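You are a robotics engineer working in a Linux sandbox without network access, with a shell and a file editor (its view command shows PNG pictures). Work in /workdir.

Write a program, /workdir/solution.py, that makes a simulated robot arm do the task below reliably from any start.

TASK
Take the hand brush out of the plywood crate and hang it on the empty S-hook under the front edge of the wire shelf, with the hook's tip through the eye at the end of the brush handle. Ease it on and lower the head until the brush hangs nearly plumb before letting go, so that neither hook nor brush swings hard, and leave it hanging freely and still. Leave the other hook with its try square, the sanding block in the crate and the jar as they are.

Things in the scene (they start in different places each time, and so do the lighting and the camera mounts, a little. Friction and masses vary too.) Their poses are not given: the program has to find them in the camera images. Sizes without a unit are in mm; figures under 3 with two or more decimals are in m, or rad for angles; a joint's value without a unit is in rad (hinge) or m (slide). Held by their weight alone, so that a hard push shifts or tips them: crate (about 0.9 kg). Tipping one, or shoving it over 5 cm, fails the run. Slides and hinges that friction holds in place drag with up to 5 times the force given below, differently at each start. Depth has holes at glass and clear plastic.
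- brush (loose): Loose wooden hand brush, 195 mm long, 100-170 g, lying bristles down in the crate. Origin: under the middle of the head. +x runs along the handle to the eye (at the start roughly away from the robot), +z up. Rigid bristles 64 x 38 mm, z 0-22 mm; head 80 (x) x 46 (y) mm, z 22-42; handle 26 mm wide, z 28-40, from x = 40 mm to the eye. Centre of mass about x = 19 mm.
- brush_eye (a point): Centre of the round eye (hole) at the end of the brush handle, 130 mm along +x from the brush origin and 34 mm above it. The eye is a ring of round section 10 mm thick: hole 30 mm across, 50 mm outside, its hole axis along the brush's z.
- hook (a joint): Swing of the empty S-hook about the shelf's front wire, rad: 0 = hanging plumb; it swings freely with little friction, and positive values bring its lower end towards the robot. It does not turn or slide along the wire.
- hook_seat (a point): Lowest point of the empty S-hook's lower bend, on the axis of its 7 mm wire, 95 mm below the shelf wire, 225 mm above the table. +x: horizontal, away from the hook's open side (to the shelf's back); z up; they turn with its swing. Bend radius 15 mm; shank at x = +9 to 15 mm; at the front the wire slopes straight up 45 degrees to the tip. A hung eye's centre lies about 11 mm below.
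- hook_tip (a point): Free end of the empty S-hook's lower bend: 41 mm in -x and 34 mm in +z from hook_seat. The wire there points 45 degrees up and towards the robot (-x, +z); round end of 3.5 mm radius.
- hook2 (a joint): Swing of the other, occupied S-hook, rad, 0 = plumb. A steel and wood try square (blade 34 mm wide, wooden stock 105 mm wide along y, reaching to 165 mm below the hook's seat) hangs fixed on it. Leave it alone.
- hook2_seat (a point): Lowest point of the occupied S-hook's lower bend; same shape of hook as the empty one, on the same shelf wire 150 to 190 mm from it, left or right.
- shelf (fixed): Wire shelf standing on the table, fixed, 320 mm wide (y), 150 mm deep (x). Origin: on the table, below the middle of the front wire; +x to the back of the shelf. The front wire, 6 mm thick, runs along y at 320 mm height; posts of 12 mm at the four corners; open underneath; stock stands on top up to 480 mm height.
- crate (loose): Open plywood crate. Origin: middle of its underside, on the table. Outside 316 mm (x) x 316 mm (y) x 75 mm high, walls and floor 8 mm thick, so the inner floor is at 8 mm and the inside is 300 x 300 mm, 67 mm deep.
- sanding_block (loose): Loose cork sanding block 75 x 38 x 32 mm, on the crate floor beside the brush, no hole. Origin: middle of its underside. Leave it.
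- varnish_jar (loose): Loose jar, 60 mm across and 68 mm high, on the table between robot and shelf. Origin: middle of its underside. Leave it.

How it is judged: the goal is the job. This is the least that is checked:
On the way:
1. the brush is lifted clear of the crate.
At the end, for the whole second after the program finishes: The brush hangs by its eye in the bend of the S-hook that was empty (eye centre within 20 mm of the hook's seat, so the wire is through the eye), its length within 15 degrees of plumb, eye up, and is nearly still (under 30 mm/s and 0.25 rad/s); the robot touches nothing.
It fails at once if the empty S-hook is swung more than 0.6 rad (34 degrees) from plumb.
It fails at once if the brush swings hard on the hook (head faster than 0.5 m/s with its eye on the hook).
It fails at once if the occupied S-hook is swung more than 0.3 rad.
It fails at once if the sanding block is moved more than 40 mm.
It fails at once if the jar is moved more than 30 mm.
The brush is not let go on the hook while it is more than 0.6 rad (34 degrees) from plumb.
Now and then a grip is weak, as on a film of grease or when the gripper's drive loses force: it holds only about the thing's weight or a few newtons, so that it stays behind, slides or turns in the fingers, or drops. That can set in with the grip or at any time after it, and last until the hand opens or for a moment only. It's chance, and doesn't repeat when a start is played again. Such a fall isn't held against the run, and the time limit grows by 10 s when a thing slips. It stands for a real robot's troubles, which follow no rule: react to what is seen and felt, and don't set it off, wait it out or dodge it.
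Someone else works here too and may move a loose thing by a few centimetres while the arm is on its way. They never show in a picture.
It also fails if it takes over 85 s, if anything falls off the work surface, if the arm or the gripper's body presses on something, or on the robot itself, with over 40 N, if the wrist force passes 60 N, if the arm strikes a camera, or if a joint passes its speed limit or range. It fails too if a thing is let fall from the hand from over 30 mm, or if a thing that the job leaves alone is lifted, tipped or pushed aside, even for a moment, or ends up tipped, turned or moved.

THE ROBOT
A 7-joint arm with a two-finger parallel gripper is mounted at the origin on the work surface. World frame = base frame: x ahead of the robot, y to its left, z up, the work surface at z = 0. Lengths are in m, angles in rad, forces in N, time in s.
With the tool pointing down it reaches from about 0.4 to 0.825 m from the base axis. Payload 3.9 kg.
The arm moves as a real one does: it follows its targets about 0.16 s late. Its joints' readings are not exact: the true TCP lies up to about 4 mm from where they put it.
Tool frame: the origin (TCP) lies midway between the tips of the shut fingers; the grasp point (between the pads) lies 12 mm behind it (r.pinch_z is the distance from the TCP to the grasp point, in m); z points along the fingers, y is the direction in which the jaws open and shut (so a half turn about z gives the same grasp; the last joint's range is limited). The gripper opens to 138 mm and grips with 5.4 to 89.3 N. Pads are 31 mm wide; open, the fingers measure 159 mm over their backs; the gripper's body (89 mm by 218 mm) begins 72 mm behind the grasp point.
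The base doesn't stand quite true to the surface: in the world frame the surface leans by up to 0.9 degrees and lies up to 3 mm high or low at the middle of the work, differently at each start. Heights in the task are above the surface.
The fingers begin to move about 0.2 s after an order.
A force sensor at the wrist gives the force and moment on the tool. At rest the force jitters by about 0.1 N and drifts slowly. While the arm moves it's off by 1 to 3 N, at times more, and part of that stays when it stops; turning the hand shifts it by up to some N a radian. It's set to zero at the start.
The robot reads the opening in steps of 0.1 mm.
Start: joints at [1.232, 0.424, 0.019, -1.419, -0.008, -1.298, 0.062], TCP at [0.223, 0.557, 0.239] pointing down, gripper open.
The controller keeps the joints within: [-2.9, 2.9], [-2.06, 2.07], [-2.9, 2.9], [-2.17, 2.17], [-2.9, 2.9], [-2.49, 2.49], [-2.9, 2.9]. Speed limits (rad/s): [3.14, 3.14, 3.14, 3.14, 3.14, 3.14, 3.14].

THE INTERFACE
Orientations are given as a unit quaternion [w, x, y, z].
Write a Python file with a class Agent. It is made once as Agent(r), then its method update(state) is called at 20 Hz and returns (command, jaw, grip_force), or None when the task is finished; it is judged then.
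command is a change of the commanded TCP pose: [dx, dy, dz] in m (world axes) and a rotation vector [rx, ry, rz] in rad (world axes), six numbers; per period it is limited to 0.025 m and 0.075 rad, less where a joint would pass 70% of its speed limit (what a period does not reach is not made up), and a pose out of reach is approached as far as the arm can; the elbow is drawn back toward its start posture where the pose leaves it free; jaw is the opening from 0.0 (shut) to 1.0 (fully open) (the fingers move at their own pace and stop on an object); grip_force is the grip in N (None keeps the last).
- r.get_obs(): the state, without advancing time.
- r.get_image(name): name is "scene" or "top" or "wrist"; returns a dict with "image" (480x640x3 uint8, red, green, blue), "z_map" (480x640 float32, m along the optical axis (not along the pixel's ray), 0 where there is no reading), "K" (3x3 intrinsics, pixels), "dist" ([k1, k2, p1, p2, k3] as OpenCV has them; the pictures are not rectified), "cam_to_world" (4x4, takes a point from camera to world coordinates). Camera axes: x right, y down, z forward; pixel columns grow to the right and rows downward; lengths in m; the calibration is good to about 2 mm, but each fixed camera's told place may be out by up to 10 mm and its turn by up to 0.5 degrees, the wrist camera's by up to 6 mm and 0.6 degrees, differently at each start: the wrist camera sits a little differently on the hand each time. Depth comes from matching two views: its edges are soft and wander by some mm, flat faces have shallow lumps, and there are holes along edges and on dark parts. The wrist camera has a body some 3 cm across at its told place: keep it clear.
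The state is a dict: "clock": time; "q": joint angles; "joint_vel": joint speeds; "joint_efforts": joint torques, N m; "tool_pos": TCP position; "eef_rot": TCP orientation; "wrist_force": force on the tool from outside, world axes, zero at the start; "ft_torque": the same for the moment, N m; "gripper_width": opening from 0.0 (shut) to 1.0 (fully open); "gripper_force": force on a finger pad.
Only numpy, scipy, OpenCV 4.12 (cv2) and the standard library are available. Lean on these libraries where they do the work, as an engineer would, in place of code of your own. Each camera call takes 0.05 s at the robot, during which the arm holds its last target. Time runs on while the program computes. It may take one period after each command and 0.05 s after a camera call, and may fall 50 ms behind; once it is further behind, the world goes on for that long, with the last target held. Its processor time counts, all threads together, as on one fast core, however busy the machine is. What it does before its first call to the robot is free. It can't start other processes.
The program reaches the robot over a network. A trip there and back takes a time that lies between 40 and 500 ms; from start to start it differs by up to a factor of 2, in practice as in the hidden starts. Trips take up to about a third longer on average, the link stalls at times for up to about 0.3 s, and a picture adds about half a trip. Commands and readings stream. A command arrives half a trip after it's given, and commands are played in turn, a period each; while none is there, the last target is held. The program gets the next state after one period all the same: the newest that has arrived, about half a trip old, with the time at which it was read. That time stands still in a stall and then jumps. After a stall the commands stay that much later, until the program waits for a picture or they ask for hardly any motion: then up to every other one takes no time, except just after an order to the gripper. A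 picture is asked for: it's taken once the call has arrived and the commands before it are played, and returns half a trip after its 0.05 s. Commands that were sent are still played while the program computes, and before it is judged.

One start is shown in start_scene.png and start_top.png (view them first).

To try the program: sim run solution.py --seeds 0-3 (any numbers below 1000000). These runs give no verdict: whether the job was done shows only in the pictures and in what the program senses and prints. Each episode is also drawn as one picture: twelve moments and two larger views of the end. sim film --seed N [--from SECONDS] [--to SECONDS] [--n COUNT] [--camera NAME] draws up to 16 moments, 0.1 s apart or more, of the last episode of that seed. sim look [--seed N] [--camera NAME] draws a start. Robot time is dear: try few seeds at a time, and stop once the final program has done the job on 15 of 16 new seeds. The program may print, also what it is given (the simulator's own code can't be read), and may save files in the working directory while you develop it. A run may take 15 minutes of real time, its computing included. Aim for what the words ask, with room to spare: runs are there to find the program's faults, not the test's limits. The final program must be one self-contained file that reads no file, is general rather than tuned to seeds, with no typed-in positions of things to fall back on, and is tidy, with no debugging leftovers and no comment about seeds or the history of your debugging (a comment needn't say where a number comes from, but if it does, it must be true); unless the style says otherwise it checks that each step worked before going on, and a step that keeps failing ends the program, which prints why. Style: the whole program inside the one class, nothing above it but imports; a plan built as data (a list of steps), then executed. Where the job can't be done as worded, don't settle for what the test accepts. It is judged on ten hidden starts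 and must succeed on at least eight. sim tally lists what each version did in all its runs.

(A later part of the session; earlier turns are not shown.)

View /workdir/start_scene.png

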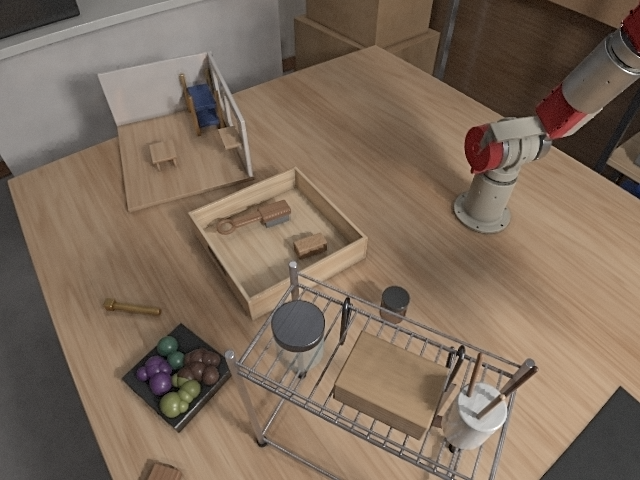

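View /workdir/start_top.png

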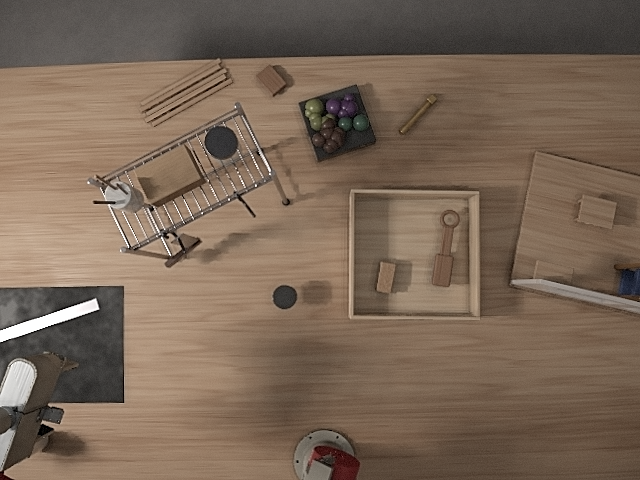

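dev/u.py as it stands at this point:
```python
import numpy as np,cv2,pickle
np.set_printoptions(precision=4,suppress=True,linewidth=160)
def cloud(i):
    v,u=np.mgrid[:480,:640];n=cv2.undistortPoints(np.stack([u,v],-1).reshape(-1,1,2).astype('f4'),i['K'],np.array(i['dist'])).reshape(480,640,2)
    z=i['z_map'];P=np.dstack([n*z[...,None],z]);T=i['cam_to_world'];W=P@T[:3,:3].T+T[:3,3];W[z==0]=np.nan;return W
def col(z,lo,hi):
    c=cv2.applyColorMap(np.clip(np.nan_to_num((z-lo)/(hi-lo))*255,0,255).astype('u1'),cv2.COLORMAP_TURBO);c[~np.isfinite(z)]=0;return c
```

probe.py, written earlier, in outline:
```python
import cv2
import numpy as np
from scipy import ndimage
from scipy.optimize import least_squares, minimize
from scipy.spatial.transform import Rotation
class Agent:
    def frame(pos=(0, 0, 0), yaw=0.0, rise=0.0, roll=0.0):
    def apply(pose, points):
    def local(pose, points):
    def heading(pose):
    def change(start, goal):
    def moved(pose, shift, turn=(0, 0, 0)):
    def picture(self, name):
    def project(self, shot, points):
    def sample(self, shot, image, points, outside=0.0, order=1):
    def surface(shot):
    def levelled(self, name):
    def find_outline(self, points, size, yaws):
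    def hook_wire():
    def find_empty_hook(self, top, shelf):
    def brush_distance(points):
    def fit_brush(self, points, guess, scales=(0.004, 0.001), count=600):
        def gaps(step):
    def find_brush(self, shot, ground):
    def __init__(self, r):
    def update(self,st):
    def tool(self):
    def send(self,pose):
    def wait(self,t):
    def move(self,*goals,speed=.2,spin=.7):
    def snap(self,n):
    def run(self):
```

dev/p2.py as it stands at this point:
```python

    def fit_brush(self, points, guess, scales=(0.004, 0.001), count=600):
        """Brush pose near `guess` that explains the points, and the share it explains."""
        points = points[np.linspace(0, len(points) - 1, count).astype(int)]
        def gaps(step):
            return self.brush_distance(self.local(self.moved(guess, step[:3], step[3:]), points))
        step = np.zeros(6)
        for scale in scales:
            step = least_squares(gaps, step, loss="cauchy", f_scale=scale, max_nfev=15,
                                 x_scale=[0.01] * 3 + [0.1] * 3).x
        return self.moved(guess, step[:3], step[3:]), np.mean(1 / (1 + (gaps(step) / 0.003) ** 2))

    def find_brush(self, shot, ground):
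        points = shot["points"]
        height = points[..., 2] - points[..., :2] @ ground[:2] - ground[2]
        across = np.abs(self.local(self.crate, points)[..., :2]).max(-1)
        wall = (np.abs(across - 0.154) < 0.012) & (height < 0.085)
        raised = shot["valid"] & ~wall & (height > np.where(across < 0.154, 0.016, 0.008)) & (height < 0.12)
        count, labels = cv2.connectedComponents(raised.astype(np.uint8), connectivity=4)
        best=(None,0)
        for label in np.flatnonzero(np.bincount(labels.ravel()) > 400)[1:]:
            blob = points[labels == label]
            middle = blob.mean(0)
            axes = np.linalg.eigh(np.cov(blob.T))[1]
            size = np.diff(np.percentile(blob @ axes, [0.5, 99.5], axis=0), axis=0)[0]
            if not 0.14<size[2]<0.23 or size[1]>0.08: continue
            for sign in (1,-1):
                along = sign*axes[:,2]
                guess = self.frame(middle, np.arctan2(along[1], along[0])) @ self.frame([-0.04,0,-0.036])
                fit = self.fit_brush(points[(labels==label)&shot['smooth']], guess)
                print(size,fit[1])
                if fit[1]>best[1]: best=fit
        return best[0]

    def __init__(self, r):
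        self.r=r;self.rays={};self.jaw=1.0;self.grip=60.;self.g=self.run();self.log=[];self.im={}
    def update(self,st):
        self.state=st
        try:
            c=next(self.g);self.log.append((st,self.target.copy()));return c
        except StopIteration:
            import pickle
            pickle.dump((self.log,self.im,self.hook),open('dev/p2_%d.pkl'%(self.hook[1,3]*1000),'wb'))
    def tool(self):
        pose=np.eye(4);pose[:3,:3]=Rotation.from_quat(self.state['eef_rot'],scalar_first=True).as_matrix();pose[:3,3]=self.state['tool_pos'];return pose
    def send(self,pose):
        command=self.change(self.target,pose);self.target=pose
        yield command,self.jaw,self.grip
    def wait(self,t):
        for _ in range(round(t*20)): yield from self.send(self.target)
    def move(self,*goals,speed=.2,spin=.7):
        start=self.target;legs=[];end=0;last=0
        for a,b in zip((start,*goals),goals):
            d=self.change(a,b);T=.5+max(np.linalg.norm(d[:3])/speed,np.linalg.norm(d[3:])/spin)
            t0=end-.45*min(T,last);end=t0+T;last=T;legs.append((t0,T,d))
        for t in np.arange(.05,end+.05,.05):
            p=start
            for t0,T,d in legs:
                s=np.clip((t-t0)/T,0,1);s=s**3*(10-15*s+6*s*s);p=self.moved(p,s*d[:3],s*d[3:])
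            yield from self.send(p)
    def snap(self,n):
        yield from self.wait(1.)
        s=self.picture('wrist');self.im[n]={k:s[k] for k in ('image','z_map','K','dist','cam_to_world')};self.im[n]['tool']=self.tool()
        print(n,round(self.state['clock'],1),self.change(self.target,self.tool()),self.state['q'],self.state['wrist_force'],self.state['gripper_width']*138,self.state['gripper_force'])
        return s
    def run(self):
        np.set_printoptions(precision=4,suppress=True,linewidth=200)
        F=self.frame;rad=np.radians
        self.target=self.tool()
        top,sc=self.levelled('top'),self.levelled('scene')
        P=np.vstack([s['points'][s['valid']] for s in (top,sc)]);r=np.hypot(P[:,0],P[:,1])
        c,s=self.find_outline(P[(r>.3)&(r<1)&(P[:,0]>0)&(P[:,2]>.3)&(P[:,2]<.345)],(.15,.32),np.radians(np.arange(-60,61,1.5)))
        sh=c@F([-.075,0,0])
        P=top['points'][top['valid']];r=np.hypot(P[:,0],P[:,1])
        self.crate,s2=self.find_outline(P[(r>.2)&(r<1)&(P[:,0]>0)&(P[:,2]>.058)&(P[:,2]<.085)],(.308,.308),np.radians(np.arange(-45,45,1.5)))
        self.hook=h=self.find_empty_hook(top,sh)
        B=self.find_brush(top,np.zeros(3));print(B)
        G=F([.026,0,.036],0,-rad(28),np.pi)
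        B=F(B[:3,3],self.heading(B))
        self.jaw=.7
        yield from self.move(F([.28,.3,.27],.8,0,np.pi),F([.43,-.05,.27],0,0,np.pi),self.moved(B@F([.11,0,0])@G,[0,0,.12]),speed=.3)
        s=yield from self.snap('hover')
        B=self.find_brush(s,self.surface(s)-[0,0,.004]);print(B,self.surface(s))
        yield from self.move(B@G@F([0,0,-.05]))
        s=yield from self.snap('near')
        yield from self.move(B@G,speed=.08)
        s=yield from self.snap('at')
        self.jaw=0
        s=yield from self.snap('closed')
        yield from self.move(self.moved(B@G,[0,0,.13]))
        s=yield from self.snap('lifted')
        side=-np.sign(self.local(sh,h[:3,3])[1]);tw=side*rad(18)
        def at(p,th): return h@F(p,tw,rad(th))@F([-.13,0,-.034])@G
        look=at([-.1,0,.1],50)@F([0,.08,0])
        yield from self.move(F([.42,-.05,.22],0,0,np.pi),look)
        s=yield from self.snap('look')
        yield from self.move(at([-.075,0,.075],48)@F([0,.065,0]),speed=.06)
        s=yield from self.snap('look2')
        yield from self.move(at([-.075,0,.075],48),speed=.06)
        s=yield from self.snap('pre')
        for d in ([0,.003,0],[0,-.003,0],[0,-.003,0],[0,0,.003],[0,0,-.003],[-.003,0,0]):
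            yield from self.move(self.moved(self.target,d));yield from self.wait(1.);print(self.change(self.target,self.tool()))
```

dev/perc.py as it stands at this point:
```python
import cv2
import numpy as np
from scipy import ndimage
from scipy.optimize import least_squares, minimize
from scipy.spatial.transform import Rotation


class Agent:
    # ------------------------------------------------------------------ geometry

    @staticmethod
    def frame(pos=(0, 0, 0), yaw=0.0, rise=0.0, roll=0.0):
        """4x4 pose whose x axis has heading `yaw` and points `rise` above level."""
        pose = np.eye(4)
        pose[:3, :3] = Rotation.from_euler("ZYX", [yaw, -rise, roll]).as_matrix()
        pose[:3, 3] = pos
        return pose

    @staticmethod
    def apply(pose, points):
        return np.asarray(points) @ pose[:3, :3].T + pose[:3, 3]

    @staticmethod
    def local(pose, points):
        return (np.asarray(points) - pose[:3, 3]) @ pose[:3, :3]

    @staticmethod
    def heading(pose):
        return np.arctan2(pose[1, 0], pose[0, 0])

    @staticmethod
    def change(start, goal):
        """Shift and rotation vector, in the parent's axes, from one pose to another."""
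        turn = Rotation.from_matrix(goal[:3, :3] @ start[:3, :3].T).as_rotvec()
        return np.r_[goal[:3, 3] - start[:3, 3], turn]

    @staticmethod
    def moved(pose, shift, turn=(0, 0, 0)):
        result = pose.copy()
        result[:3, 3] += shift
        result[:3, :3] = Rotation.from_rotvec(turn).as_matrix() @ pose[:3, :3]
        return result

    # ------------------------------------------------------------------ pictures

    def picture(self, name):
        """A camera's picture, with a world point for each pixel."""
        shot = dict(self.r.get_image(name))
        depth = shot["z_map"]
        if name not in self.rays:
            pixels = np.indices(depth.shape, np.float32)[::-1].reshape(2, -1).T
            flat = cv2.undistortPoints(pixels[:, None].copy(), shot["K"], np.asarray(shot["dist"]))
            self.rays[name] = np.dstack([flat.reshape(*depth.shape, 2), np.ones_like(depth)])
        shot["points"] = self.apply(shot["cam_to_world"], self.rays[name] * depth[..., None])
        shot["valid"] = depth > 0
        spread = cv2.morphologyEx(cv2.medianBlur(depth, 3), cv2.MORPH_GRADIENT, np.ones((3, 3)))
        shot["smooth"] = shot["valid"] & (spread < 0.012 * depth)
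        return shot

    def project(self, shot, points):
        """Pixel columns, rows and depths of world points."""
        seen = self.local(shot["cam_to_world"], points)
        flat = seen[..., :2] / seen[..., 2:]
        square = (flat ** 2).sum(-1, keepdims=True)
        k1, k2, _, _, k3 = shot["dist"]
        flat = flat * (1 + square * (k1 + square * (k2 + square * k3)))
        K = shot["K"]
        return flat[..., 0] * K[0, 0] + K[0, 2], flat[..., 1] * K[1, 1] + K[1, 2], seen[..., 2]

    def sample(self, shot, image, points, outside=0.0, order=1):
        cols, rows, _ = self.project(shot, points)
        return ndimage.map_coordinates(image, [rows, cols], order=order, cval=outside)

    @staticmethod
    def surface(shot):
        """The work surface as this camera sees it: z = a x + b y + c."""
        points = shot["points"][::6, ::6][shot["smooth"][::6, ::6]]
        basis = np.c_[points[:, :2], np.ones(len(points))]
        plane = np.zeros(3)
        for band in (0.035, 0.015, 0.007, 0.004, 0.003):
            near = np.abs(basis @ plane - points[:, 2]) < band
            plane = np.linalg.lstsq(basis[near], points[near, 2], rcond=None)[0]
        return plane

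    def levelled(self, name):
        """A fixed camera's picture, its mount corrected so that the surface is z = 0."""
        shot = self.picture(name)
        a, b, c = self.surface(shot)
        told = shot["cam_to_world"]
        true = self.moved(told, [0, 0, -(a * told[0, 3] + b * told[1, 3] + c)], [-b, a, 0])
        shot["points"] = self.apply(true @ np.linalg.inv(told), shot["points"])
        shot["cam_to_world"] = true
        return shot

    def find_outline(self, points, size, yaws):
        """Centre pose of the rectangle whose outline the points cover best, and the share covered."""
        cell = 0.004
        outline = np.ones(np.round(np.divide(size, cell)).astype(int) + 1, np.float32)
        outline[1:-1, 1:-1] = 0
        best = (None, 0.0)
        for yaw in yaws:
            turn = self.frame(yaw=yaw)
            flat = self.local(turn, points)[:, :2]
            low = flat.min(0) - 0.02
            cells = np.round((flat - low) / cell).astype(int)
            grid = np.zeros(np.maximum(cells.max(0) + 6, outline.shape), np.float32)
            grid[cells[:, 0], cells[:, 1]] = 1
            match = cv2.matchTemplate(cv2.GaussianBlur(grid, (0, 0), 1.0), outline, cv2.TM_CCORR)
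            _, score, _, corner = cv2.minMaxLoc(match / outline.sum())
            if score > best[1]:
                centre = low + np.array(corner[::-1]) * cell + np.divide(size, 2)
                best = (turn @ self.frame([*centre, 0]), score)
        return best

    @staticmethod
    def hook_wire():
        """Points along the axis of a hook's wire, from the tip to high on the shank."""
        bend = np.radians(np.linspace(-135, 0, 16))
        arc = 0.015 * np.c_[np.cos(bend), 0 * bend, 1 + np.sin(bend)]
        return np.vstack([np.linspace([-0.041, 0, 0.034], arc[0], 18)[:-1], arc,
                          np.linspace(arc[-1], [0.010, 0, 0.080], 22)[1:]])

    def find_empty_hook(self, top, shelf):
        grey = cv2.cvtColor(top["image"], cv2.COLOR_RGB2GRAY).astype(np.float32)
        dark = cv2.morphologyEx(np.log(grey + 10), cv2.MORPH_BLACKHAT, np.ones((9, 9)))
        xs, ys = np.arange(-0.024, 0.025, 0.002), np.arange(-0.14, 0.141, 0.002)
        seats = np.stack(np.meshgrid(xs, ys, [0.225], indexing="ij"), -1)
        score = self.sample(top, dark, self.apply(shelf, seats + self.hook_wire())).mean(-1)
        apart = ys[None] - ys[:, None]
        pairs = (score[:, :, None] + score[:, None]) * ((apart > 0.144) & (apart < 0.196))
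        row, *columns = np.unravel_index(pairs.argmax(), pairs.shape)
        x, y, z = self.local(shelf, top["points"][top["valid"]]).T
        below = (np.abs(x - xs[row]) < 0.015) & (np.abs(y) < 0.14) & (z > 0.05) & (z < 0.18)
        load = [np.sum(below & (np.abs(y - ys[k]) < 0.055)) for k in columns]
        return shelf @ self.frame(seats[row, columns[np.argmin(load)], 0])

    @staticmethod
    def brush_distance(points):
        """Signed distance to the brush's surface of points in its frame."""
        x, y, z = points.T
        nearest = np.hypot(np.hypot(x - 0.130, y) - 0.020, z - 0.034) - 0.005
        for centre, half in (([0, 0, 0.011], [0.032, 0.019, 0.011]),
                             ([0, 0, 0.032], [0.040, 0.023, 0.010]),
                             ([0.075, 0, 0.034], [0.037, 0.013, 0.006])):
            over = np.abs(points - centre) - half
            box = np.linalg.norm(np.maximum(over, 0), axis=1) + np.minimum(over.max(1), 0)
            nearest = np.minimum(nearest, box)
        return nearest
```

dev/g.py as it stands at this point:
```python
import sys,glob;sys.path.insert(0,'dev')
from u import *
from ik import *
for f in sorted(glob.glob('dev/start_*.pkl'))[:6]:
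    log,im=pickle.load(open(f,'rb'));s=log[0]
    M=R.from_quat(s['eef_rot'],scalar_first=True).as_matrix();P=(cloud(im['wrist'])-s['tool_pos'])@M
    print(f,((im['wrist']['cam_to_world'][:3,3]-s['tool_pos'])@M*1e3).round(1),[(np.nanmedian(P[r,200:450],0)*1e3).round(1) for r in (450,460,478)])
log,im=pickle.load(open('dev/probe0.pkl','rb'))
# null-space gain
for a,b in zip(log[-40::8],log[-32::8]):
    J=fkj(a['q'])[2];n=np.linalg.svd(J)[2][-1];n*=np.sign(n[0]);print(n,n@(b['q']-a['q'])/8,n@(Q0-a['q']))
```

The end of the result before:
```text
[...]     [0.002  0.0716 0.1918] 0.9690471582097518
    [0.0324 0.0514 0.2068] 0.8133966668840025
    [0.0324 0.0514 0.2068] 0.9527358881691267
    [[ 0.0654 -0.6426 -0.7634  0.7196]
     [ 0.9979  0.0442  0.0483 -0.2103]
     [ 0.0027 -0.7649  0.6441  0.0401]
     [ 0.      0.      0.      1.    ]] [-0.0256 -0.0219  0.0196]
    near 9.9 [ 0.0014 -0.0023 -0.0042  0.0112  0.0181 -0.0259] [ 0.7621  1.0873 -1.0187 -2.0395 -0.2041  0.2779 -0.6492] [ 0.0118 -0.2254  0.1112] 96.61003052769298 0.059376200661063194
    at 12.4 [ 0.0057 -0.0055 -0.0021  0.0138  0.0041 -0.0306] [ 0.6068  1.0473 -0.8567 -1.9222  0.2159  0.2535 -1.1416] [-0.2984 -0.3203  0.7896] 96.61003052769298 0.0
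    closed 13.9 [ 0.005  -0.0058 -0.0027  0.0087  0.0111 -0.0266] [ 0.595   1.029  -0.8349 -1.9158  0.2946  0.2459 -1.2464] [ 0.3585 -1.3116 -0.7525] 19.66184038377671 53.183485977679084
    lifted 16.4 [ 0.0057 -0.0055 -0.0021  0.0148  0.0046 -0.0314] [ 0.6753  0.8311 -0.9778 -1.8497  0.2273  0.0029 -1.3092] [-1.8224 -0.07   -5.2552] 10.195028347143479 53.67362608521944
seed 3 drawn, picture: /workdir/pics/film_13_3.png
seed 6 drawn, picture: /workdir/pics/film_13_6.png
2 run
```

```bash
cd /workdir; ls dev/p2*; cat > dev/v.py <<'E'
import sys,glob;sys.path.insert(0,'dev')
from u import *
rows=[]
for f in sorted(glob.glob('dev/p2_*.pkl')):
    log,im,h=pickle.load(open(f,'rb'))
    for n in ('hover','near')[:2 if len(im)<3 else 1]:
        rows.append(np.vstack([im[n]['image'][...,::-1],col(cloud(im[n])[...,2],-.01,.09)]))
    if len(im)<3: pass
cv2.imwrite('m.png',np.hstack(rows)) if rows else print('none')
E
python3 dev/v.py; sim film --seed 3 --from 5 --to 10.1 --n 8 --camera wrist
```

```text
dev/p2.py
none
picture: /workdir/pics/part_0_3.png
```

View /workdir/pics/part_0_3.png

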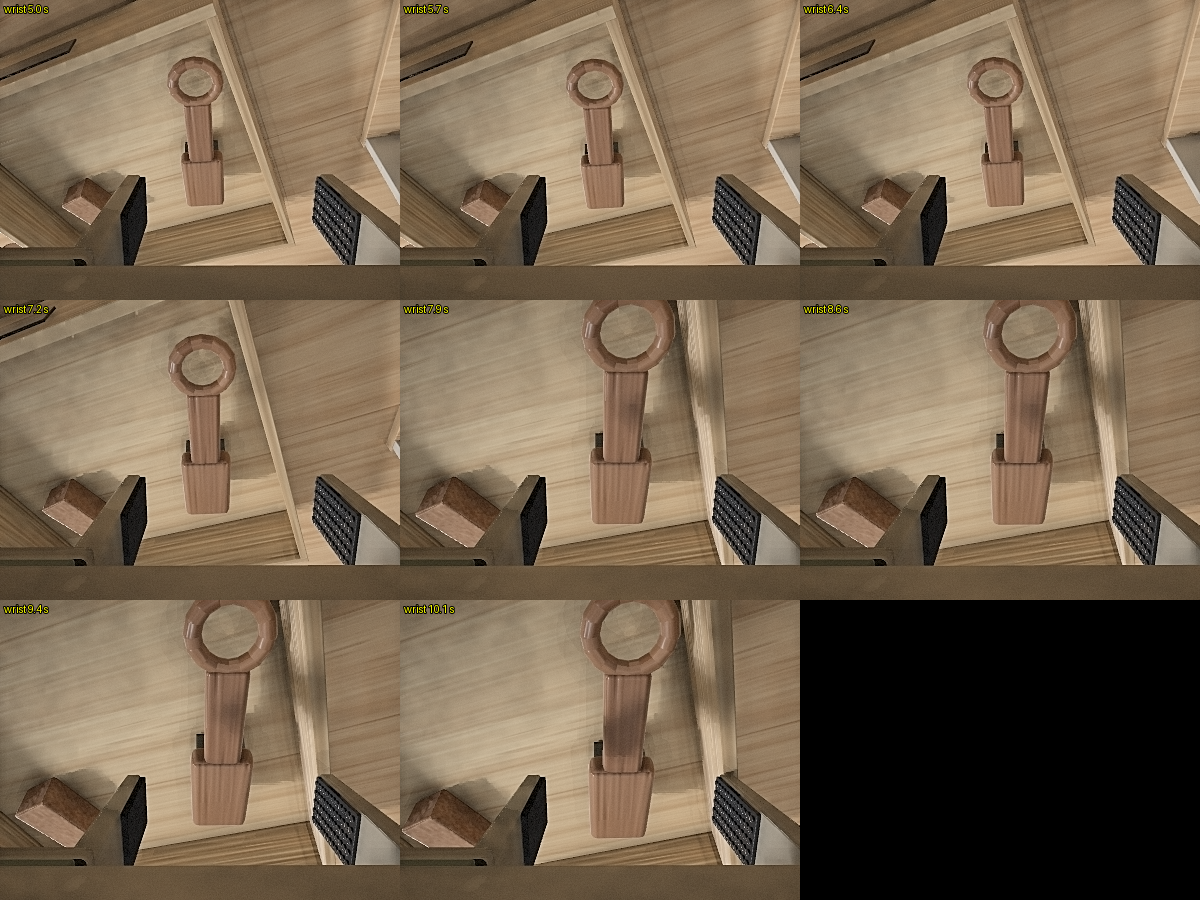

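```bash
cd /workdir; python3 - <<'E'
s=open('dev/p2.py').read()
a=s.index('    def fit_brush');b=s.index('    def __init__')
new='''    @staticmethod
    def height_map(points, cell, border):
        """Highest point in each cell of a level grid (-1 where empty), and the grid's corner."""
        corner = points[:, :2].min(0) - border
        cells = np.round((points[:, :2] - corner) / cell).astype(int)
        heights = np.full(cells.max(0) + round(border / cell), -1.0)
        np.maximum.at(heights, tuple(cells.T), points[:, 2])
        return heights, corner

    def brush_templates(self):
        """For each way the brush can lie: points on its upper side, and free points around it."""
        grid = np.mgrid[-0.041:0.156:0.002, -0.025:0.026:0.002, 0.001:0.042:0.002].reshape(3, -1).T
        solid = grid[self.brush_distance(grid) < 0]
        random = np.random.default_rng(0)
        templates = []
        for rise in (0.0, 0.25, -0.25, 0.5):
            for roll in np.array([0, 1, 0.5, -0.5]) * np.pi:
                lie = self.frame(rise=rise, roll=roll) @ self.frame([-0.055, 0, -0.034])
                heights, corner = self.height_map(self.apply(lie, solid), 0.002, 0.02)
                heights = ndimage.grey_closing(heights, 3)
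                inward = ndimage.distance_transform_edt(heights > -1)
                outward, nearest = ndimage.distance_transform_edt(heights == -1, return_indices=True)
                heights = heights[tuple(nearest)]
                probes = []
                for region, count in ((inward >= 2, 60), ((outward >= 4) & (outward <= 6), 40)):
                    cells = np.argwhere(region)
                    weight = 1 / region.sum(1)[cells[:, 0]]
                    cells = random.choice(cells, count, replace=False, p=weight / weight.sum())
                    probes.append(np.c_[corner + 0.002 * cells, heights[tuple(cells.T)]])
                templates.append((lie, *probes))
        return templates

    def match_brush(self, points, places):
        """Search the points for the brush's shape, its middle at one of `places`."""
        cell = 0.004
        heights, corner = self.height_map(points, cell, 0.15)
        heights = np.where(heights > -1, heights, ndimage.grey_closing(heights, 3)).astype(np.float32)
        spots = 2 * np.unique(np.round((places[:, :2] - corner) / (2 * cell)).astype(int), axis=0)
        stride = np.array([heights.shape[1], 1])

        def excess(probes):
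            cells = np.round(probes[:, :2] / cell).astype(int)
            return heights.take((spots @ stride)[:, None] + cells @ stride) - probes[:, 2].astype(np.float32)

        best = (None, 0.0)
        for lie, upper, around in self.templates:
            for yaw in np.radians(np.arange(0, 360, 6)):
                turn = self.frame(yaw=yaw)
                on, beside = excess(self.apply(turn, upper)), excess(self.apply(turn, around))
                level = np.sort(on, axis=1)[:, [len(upper) // 2]]
                score = np.mean(np.abs(on - level) < 0.008, 1) * np.mean(np.abs(beside - level) > 0.008, 1)
                k = score.argmax()
                if score[k] > best[1]:
                    best = (self.frame([*(corner + cell * spots[k]), level[k, 0]], yaw) @ lie, score[k])
            if best[1] > 0.8:
                break
        return best

    def fit_brush(self, shot, guess, reach=0.012):
        """Refine the brush's pose on the depth points within `reach` of the guess."""
        points = shot["points"][shot["smooth"]]
        points = points[np.linalg.norm(points - self.apply(guess, [0.057, 0, 0.03]), axis=1) < 0.1 + reach]
        points = points[::len(points) // 5000 + 1]
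        for band, scale in ((reach, reach / 3), (0.006, 0.001)):
            near = points[self.brush_distance(self.local(guess, points)) < band]
            near = near[::len(near) // 700 + 1]
            if len(near) < 50:
                break
            step = least_squares(
                lambda x: self.brush_distance(self.local(self.moved(guess, x[:3], x[3:]), near)),
                np.zeros(6), loss="cauchy", f_scale=scale, max_nfev=20, x_scale=[0.01] * 3 + [0.1] * 3).x
            guess = self.moved(guess, step[:3], step[3:])
        return guess

'''
s=s[:a]+new+s[b:]
s=s.replace("self.log=[];self.im={}","self.log=[];self.im={};self.templates=self.brush_templates()")
s=s.replace("B=self.find_brush(top,np.zeros(3));print(B)","P=P[(np.abs(self.local(self.crate,P))<.17).all(1)];B,sc=self.match_brush(P,P[P[:,2]>.02]);print(B,sc)")
s=s.replace("B=self.find_brush(s,self.surface(s)-[0,0,.004]);print(B,self.surface(s))","P=s['points'][s['smooth']][::3];P=P[P[:,2]<.12];B,sc=self.match_brush(P,P[np.linalg.norm(P-self.apply(B,[.055,0,.04]),axis=1)<.07]);print(sc);B=self.fit_brush(s,B);print(B)")
s=s.replace("self.jaw=.7","self.jaw=.5").replace("F([.11,0,0])@G,[0,0,.12]","F([.085,0,0])@G,[0,0,.10]")
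s=s.replace("        return s\n","        import pickle;pickle.dump((self.log,self.im,self.hook),open('dev/p2_%d.pkl'%(self.hook[1,3]*1000),'wb'))\n        return s\n")
open('dev/p2.py','w').write(s)
E
cat dev/perc.py dev/p2.py > probe.py
cat > dev/t2.py <<'E'
import sys,glob,time;sys.path[:0]=['dev','.']
from u import *
from probe import Agent
class Rb:
    def get_image(s,n): return s.im[n]
A=Agent(Rb())
for f in sorted(glob.glob('dev/start_*.pkl')):
    log,im=pickle.load(open(f,'rb'));A.r.im=im;A.rays={}
    top=A.levelled('top')
    P=top['points'][top['valid']];r=np.hypot(P[:,0],P[:,1])
    cr,s2=A.find_outline(P[(r>.2)&(r<1)&(P[:,0]>0)&(P[:,2]>.058)&(P[:,2]<.085)],(.308,.308),np.radians(np.arange(-45,45,1.5)))
    t=time.process_time()
    P=P[(np.abs(A.local(cr,P))<.17).all(1)];B,sc=A.match_brush(P,P[P[:,2]>.02]);print(B[:3,3],B[:3,2],np.degrees(A.heading(B)).round(),sc.round(2),round(time.process_time()-t,2),A.local(cr,A.apply(B,[.026,0,0])))
s=A.picture('wrist');A.state=log[0];P=A.local(A.tool(),s['points'][s['smooth']])
for z in np.arange(0,-.12,-.01):
    Q=P[(P[:,2]<z)&(P[:,2]>z-.01)&(P[:,1]<0)]
    if len(Q): print(round(z,2),np.percentile(Q[:,0],[1,99]),np.percentile(Q[:,1],[1,99]))
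E
python3 dev/t2.py
```

```text
[ 0.4445 -0.1646  0.0081] [0. 0. 1.] -12.0 0.83 0.15 [-0.0333  0.0638  0.0081]
[ 0.4926 -0.1338  0.0086] [0. 0. 1.] 12.0 0.88 0.13 [-0.0182  0.0717  0.0086]
[ 0.4755 -0.3028  0.0062] [0. 0. 1.] -24.0 0.8 0.63 [-0.004  -0.0874  0.0062]
[ 0.4722 -0.196   0.0069] [0. 0. 1.] 0.0 0.8 0.63 [-0.0215  0.0676  0.0069]
[ 0.4714 -0.1399  0.0074] [0. 0. 1.] 12.0 0.83 0.13 [-0.0232  0.0833  0.0074]
[ 0.5003 -0.1552  0.0328] [0.1045 0.9945 0.    ] -6.0 0.76 0.64 [-0.0304  0.0553  0.0328]
[ 0.5037 -0.1656  0.0079] [0. 0. 1.] -12.0 0.76 0.66 [-0.0209  0.0577  0.0079]
[ 0.6163 -0.1244  0.0442] [-0.1045  0.9945  0.    ] -174.0 0.77 0.68 [0.1015 0.121  0.0442]
[ 0.5064 -0.1261  0.0063] [0. 0. 1.] -6.0 0.82 0.17 [-0.0258  0.0633  0.0063]
[ 0.4703 -0.2968  0.0073] [0. 0. 1.] 0.0 0.78 0.64 [-0.0392 -0.0761  0.0073]
[ 0.4802 -0.3283  0.0087] [0. 0. 1.] 6.0 0.85 0.13 [-0.0335 -0.0806  0.0087]
0.0 [-0.004   0.0133] [-0.079  -0.0726]
-0.01 [-0.0072  0.014 ] [-0.0798 -0.0723]
-0.02 [-0.0116  0.0138] [-0.0814 -0.0722]
-0.03 [-0.0118  0.0134] [-0.0809 -0.0721]
-0.04 [-0.0127  0.0135] [-0.0816 -0.072 ]
-0.05 [-0.0111  0.0137] [-0.0813 -0.072 ]
-0.06 [-0.0034  0.0142] [-0.082  -0.0749]
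-0.07 [0.0032 0.014 ] [-0.0832 -0.0748]
-0.08 [0.0085 0.0186] [-0.0788 -0.0749]
-0.09 [0.0155 0.019 ] [-0.0777 -0.0749]
-0.1 [0.0234 0.0252] [-0.0666 -0.0008]
-0.11 [0.0235 0.0255] [-0.0637 -0.0006]
```

```bash
cd /workdir; python3 - <<'E'
s=open('dev/p2.py').read()
s=s.replace("for lie, upper, around in self.templates:","for lie, upper, around in self.templates[:1]:").replace("self.jaw=.5","self.jaw=.47")
open('dev/p2.py','w').write(s)
E
cat dev/perc.py dev/p2.py > probe.py; python3 dev/t2.py | head -11; sim run probe.py --seeds 3,6
```

```text
[ 0.4445 -0.1646  0.0081] [0. 0. 1.] -12.0 0.83 0.13 [-0.0333  0.0638  0.0081]
[ 0.4926 -0.1338  0.0086] [0. 0. 1.] 12.0 0.88 0.11 [-0.0182  0.0717  0.0086]
[ 0.4755 -0.3028  0.0062] [0. 0. 1.] -24.0 0.8 0.11 [-0.004  -0.0874  0.0062]
[ 0.4722 -0.196   0.0069] [0. 0. 1.] 0.0 0.8 0.11 [-0.0215  0.0676  0.0069]
[ 0.4714 -0.1399  0.0074] [0. 0. 1.] 12.0 0.83 0.12 [-0.0232  0.0833  0.0074]
[ 0.5035 -0.1351  0.007 ] [0. 0. 1.] 0.0 0.68 0.14 [-0.0294  0.0783  0.007 ]
[ 0.5037 -0.1656  0.0079] [0. 0. 1.] -12.0 0.76 0.11 [-0.0209  0.0577  0.0079]
[ 0.4474 -0.1865  0.0102] [0. 0. 1.] -6.0 0.75 0.1 [-0.0216  0.0714  0.0102]
[ 0.5064 -0.1261  0.0063] [0. 0. 1.] -6.0 0.82 0.13 [-0.0258  0.0633  0.0063]
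[ 0.4703 -0.2968  0.0073] [0. 0. 1.] 0.0 0.78 0.11 [-0.0392 -0.0761  0.0073]
[ 0.4802 -0.3283  0.0087] [0. 0. 1.] 6.0 0.85 0.11 [-0.0335 -0.0806  0.0087]
seed 3: ran (35.32 s, 0.32 s of it while the program computed)
  peaks (forces smoothed over 0.04 s; joint_speed as a share of its limit): {'wrist_N': 3.04, 'joint_speed': 0.4}
  printed:
    [[ 0.9135  0.4067  0.      0.4755]
     [-0.4067  0.9135  0.     -0.3028]
     [ 0.      0.      1.      0.0062]
     [ 0.      0.      0.      1.    ]] 0.8
    hover 5.4 [ 0.002  -0.0024 -0.0032 -0.0024  0.0086  0.0055] [-0.4495  1.063  -0.1018 -0.6206  0.0351 -1.9534 -0.1019] [-0.1931 -0.4673 -0.8524] 64.81125163541213 0.0
    0.8937499999999999
    [[ 0.9534  0.3015 -0.0086  0.4842]
     [-0.3016  0.9534 -0.01   -0.3043]
     [ 0.0052  0.0121  0.9999  0.0038]
     [ 0.      0.      0.      1.    ]]
    near 7.8 [ 0.0016 -0.002   0.0006 -0.0045  0.0044  0.0056] [-0.4491  0.9257 -0.0133 -1.0264 -0.058  -1.6713 -0.1522] [-0.461  -0.5255 -0.4755] 64.81125163541213 0.0
    at 10.4 [ 0.0015 -0.0021  0.0006 -0.0045  0.0044  0.0052] [-0.4736  0.9143  0.0291 -1.1648 -0.0869 -1.5459 -0.1271] [-0.3307 -0.3772 -0.2031] 64.81125163541213 0.0
    closed 11.8 [ 0.0017 -0.0018  0.0005 -0.0034  0.004   0.0069] [-0.48    0.9123  0.0426 -1.1674 -0.0951 -1.546  -0.1224] [-0.3833  0.8411 -0.2641] 44.66393371129524 59.662163467146456
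    lifted 14.3 [ 0.0016 -0.0021  0.0006 -0.0043  0.0041  0.0058] [-0.4902  0.7996  0.0664 -1.0459 -0.1053 -1.7807 -0.1299] [-0.4259  0.2338 -1.6358] 44.66393371129524 59.707950867014006
    look 18.6 [ 0.0014 -0.002   0.0005 -0.0077 -0.0024 -0.0004] [-0.2555  0.113   0.0034 -1.8447  0.3731 -0.9934 -1.1615] [ 0.2894 -0.5568 -1.709 ] 44.66393371129524 59.694909781683236
    look2 21.1 [ 0.0013 -0.0022  0.0003 -0.008  -0.0023 -0.0012] [-0.1782  0.1507 -0.0027 -1.8547  0.3327 -0.941  -1.0849] [-0.0151 -0.0865 -2.11  ] 44.66393371129524 59.69450028729625
    pre 24.1 [ 0.0007 -0.0024  0.0006 -0.0087 -0.0029 -0.0008] [-0.0495  0.0523 -0.0292 -1.9682  0.3141 -0.8969 -0.9815] [-0.1835  0.1339 -1.8304] 44.66393371129524 59.69474693527445
    [ 0.0016 -0.0021  0.0005 -0.0075 -0.0028 -0.0009]
    [ 0.0013 -0.0021  0.0003 -0.0074 -0.0025 -0.001 ]
    [ 0.0015 -0.0023  0.0006 -0.0076 -0.0027 -0.001 ]
    [ 0.0015 -0.0021  0.0004 -0.0075 -0.0027 -0.0006]
    [ 0.0017 -0.0019  0.0008 -0.0077 -0.0034 -0.0002]
    [ 0.0016 -0.0021  0.0006 -0.0074 -0.0032 -0.0008]
seed 6: ran (35.08 s, 0.29 s of it while the program computed)
  peaks (forces smoothed over 0.04 s; joint_speed as a share of its limit): {'wrist_N': 8.53, 'joint_speed': 0.38}
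  printed:
    [[ 1.      0.      0.      0.5035]
     [ 0.      1.      0.     -0.1351]
     [ 0.      0.      1.      0.007 ]
     [ 0.      0.      0.      1.    ]] 0.6833333333333333
    hover 5.2 [ 0.0091 -0.0024 -0.0017 -0.0108  0.001   0.0005] [-0.0848  0.9437 -0.114  -0.8638  0.0008 -1.819  -0.1724] [-0.5025 -0.1145  0.1635] 64.81125163541213 0.0
    1.0
    [[ 0.9979  0.062   0.0191  0.4883]
     [-0.0616  0.9978 -0.0229 -0.1247]
     [-0.0204  0.0217  0.9996  0.0127]
     [ 0.      0.      0.      1.    ]]
    near 7.7 [ 0.007  -0.0035  0.0006 -0.0096  0.0016 -0.0024] [-0.1414  0.8232 -0.0335 -1.2255 -0.0167 -1.6018 -0.1055] [-0.2823 -0.2696  0.4186] 64.81125163541213 0.0
    at 10.3 [ 0.007  -0.0035  0.0006 -0.0097  0.0016 -0.0021] [-0.1682  0.8183  0.0131 -1.3535 -0.0446 -1.4792 -0.0801] [-0.2356  0.1046 -0.1488] 64.81125163541213 0.0
    closed 11.7 [ 0.0067 -0.0043  0.0014 -0.0068  0.0025  0.0045] [-0.1764  0.816   0.0261 -1.3547 -0.0533 -1.4818 -0.0812] [-0.556  -0.3648  7.9969] 32.40562581770607 76.19509889554138
    lifted 14.2 [ 0.007  -0.0035  0.0005 -0.0095  0.0016 -0.0018] [-0.1872  0.6896  0.048  -1.2406 -0.0589 -1.7218 -0.0752] [-0.2343 -0.5398 -1.3359] 32.5269952027911 61.72920532785611
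    look 17.9 [ 0.0056 -0.0044 -0.0009 -0.0063  0.0035 -0.0092] [ 0.434  -0.1042  0.128  -2.1318 -0.2489 -0.7981  0.6651] [-0.034  -0.4924 -0.9497] 32.648364587876145 62.689810165175004
    look2 20.6 [ 0.007  -0.0035  0.0006 -0.0049  0.0006 -0.0089] [ 0.5705  0.008   0.0126 -2.0723 -0.2583 -0.7785  0.6974] [-0.4672 -0.4196 -0.5861] 32.648364587876145 62.64115047093583
    pre 23.8 [ 0.0071 -0.0038  0.0007 -0.006   0.0002 -0.0086] [ 0.7544  0.0776 -0.0339 -2.0035 -0.3023 -0.8113  0.8578] [-0.2703 -0.4678 -0.8894] 32.648364587876145 62.64569596234651
    [ 0.007  -0.0035  0.0006 -0.0045  0.0006 -0.0094]
    [ 0.0072 -0.0033  0.0007 -0.0046  0.0005 -0.0089]
    [ 0.0069 -0.0035  0.0007 -0.0046  0.0006 -0.0088]
    [ 0.0068 -0.0035  0.0005 -0.0046  0.0009 -0.0091]
    [ 0.0069 -0.0033  0.0006 -0.0041  0.001  -0.0092]
    [ 0.0072 -0.0034  0.0006 -0.0043  0.0001 -0.0089]
seed 3 drawn, picture: /workdir/pics/film_15_3.png
seed 6 drawn, picture: /workdir/pics/film_15_6.png
2 run
```

```bash
cd /workdir; ls dev/*.pkl | grep p2; cat > dev/v.py <<'E'
import sys,glob;sys.path.insert(0,'dev')
from u import *
rows=[]
for f in sorted(glob.glob('dev/p2_*.pkl')):
    log,im,h=pickle.load(open(f,'rb'))
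    rows.append(np.hstack([im[n]['image'][...,::-1] for n in ('at','lifted','pre')]))
    z=im['look2']['z_map'].copy();z[z==0]=np.nan
    rows.append(np.hstack([im[n]['image'][...,::-1] for n in ('look','look2')]+[col(z,.1,.3)]))
cv2.imwrite('m.png',cv2.resize(np.vstack(rows),None,fx=.8,fy=.8,interpolation=cv2.INTER_AREA))
E
python3 dev/v.py
```

View /workdir/m.png

```text
dev/p2_276.pkl
dev/p2_95.pkl
```

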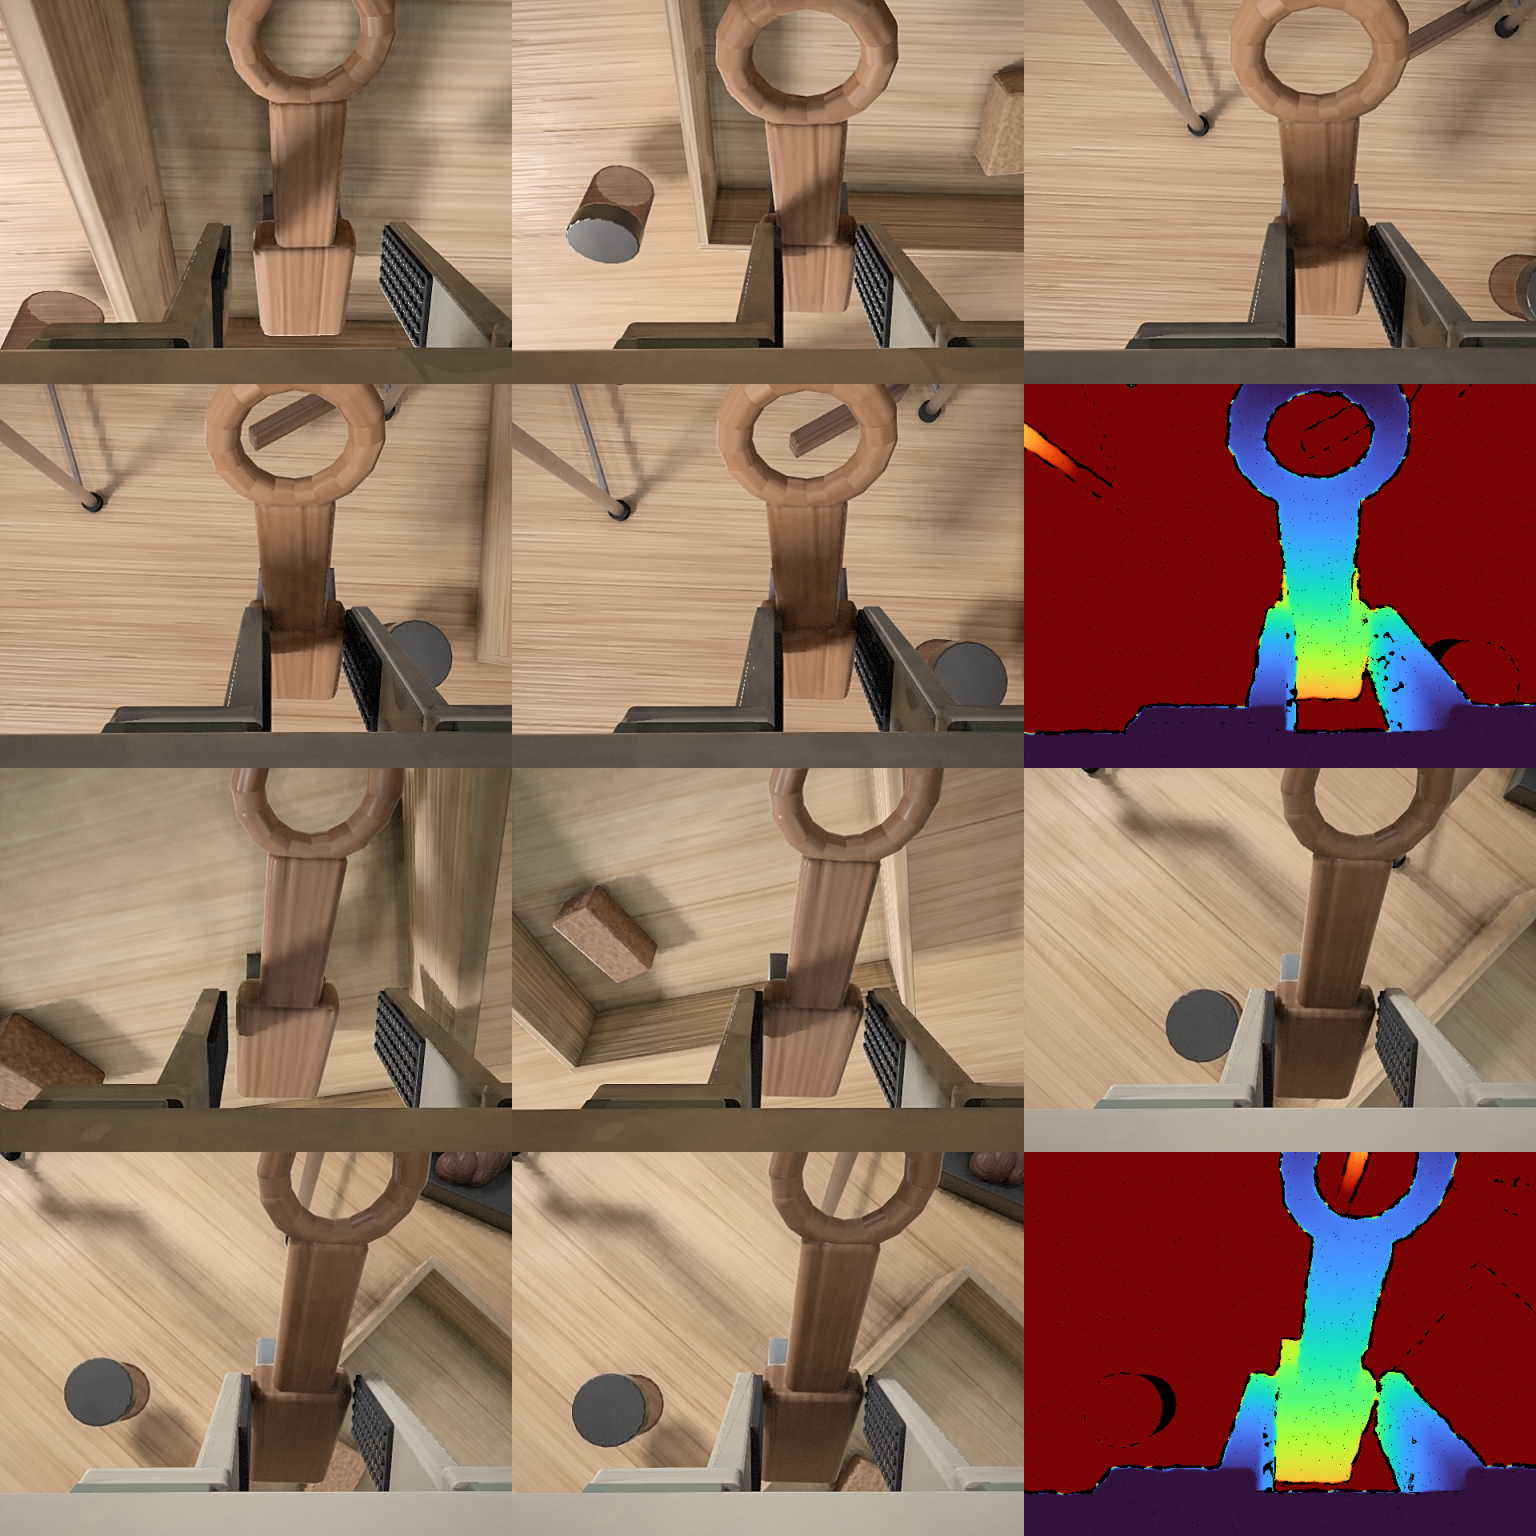

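```bash
cd /workdir; cat > dev/t3.py <<'E'
import sys,glob,time;sys.path[:0]=['dev','.']
from u import *
from probe import Agent
class Rb:
    def get_image(s,n): return s.im[n]
A=Agent(Rb());O=[]
for f in sorted(glob.glob('dev/start_*.pkl')):
    log,im=pickle.load(open(f,'rb'));A.r.im=im;A.rays={}
    s=A.picture('wrist');A.state=log[0];P=A.local(A.tool(),s['points'][s['smooth']])*1e3;P=P[P[:,2]<15];x,y,z=P.T
    xf=np.median(x[z<-95]);ze=np.percentile(z[(z<-90)&(abs(x-xf)<1)&(abs(y)<50)],98)
    k=(z>-45)&(z<-15)&(abs(x-xf+25)<7)
    yl,yr=np.median(y[k&(y<0)]),np.median(y[k&(y>0)])
    fx=np.percentile(x[(z>-60)&(z<-15)&(y<0)],90);tip=np.percentile(z[z>-30],99.5)
    pl=A.surface(s)
    O.append([xf,ze,(yl+yr)/2,yr-yl,fx-xf,tip,tip-ze]);print(np.round(O[-1],1),pl)
print(np.mean(O,0),np.std(O,0))
E
python3 dev/t3.py
```

```text
[  23.3 -106.7    2.1  137.4  -11.1   -6.2  100.4] [-0.0032  0.0144  0.0017]
[  28.4 -101.7   -0.4  136.8  -11.5   -1.9   99.8] [-0.0059  0.0005  0.0025]
[  27.  -107.7    0.4  137.   -11.2   -7.8   99.9] [ 0.0147  0.0083 -0.0094]
[  22.1 -104.1    1.3  138.1  -10.6   -4.4   99.7] [ 0.0131  0.0142 -0.0087]
[  24.9 -105.4   -1.3  137.8  -11.    -5.7   99.7] [ 0.0051  0.0006 -0.0007]
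[  26.3 -109.2    1.7  137.8  -11.3   -8.9  100.4] [-0.0086  0.0064  0.0089]
[  23.  -102.3   -3.4  137.6  -11.4   -2.7   99.5] [-0.0091  0.0127 -0.001 ]
[  26.9 -106.7   -1.3  137.5  -11.8   -7.5   99.1] [ 0.0123  0.0113 -0.0016]
[  26.  -106.8    2.4  137.8  -10.6   -6.5  100.3] [-0.0003  0.005  -0.0029]
[  30.6 -103.3    1.9  137.8  -10.7   -2.5  100.8] [ 0.0069  0.0188 -0.0089]
[  24.5 -106.1   -3.9  137.4  -11.4   -6.5   99.6] [-0.0096  0.0032  0.0041]
[  25.7361 -105.4498   -0.0295  137.5487  -11.1395   -5.5191   99.9307] [2.381  2.2418 2.1066 0.3686 0.3615 2.2211 0.4732]
```

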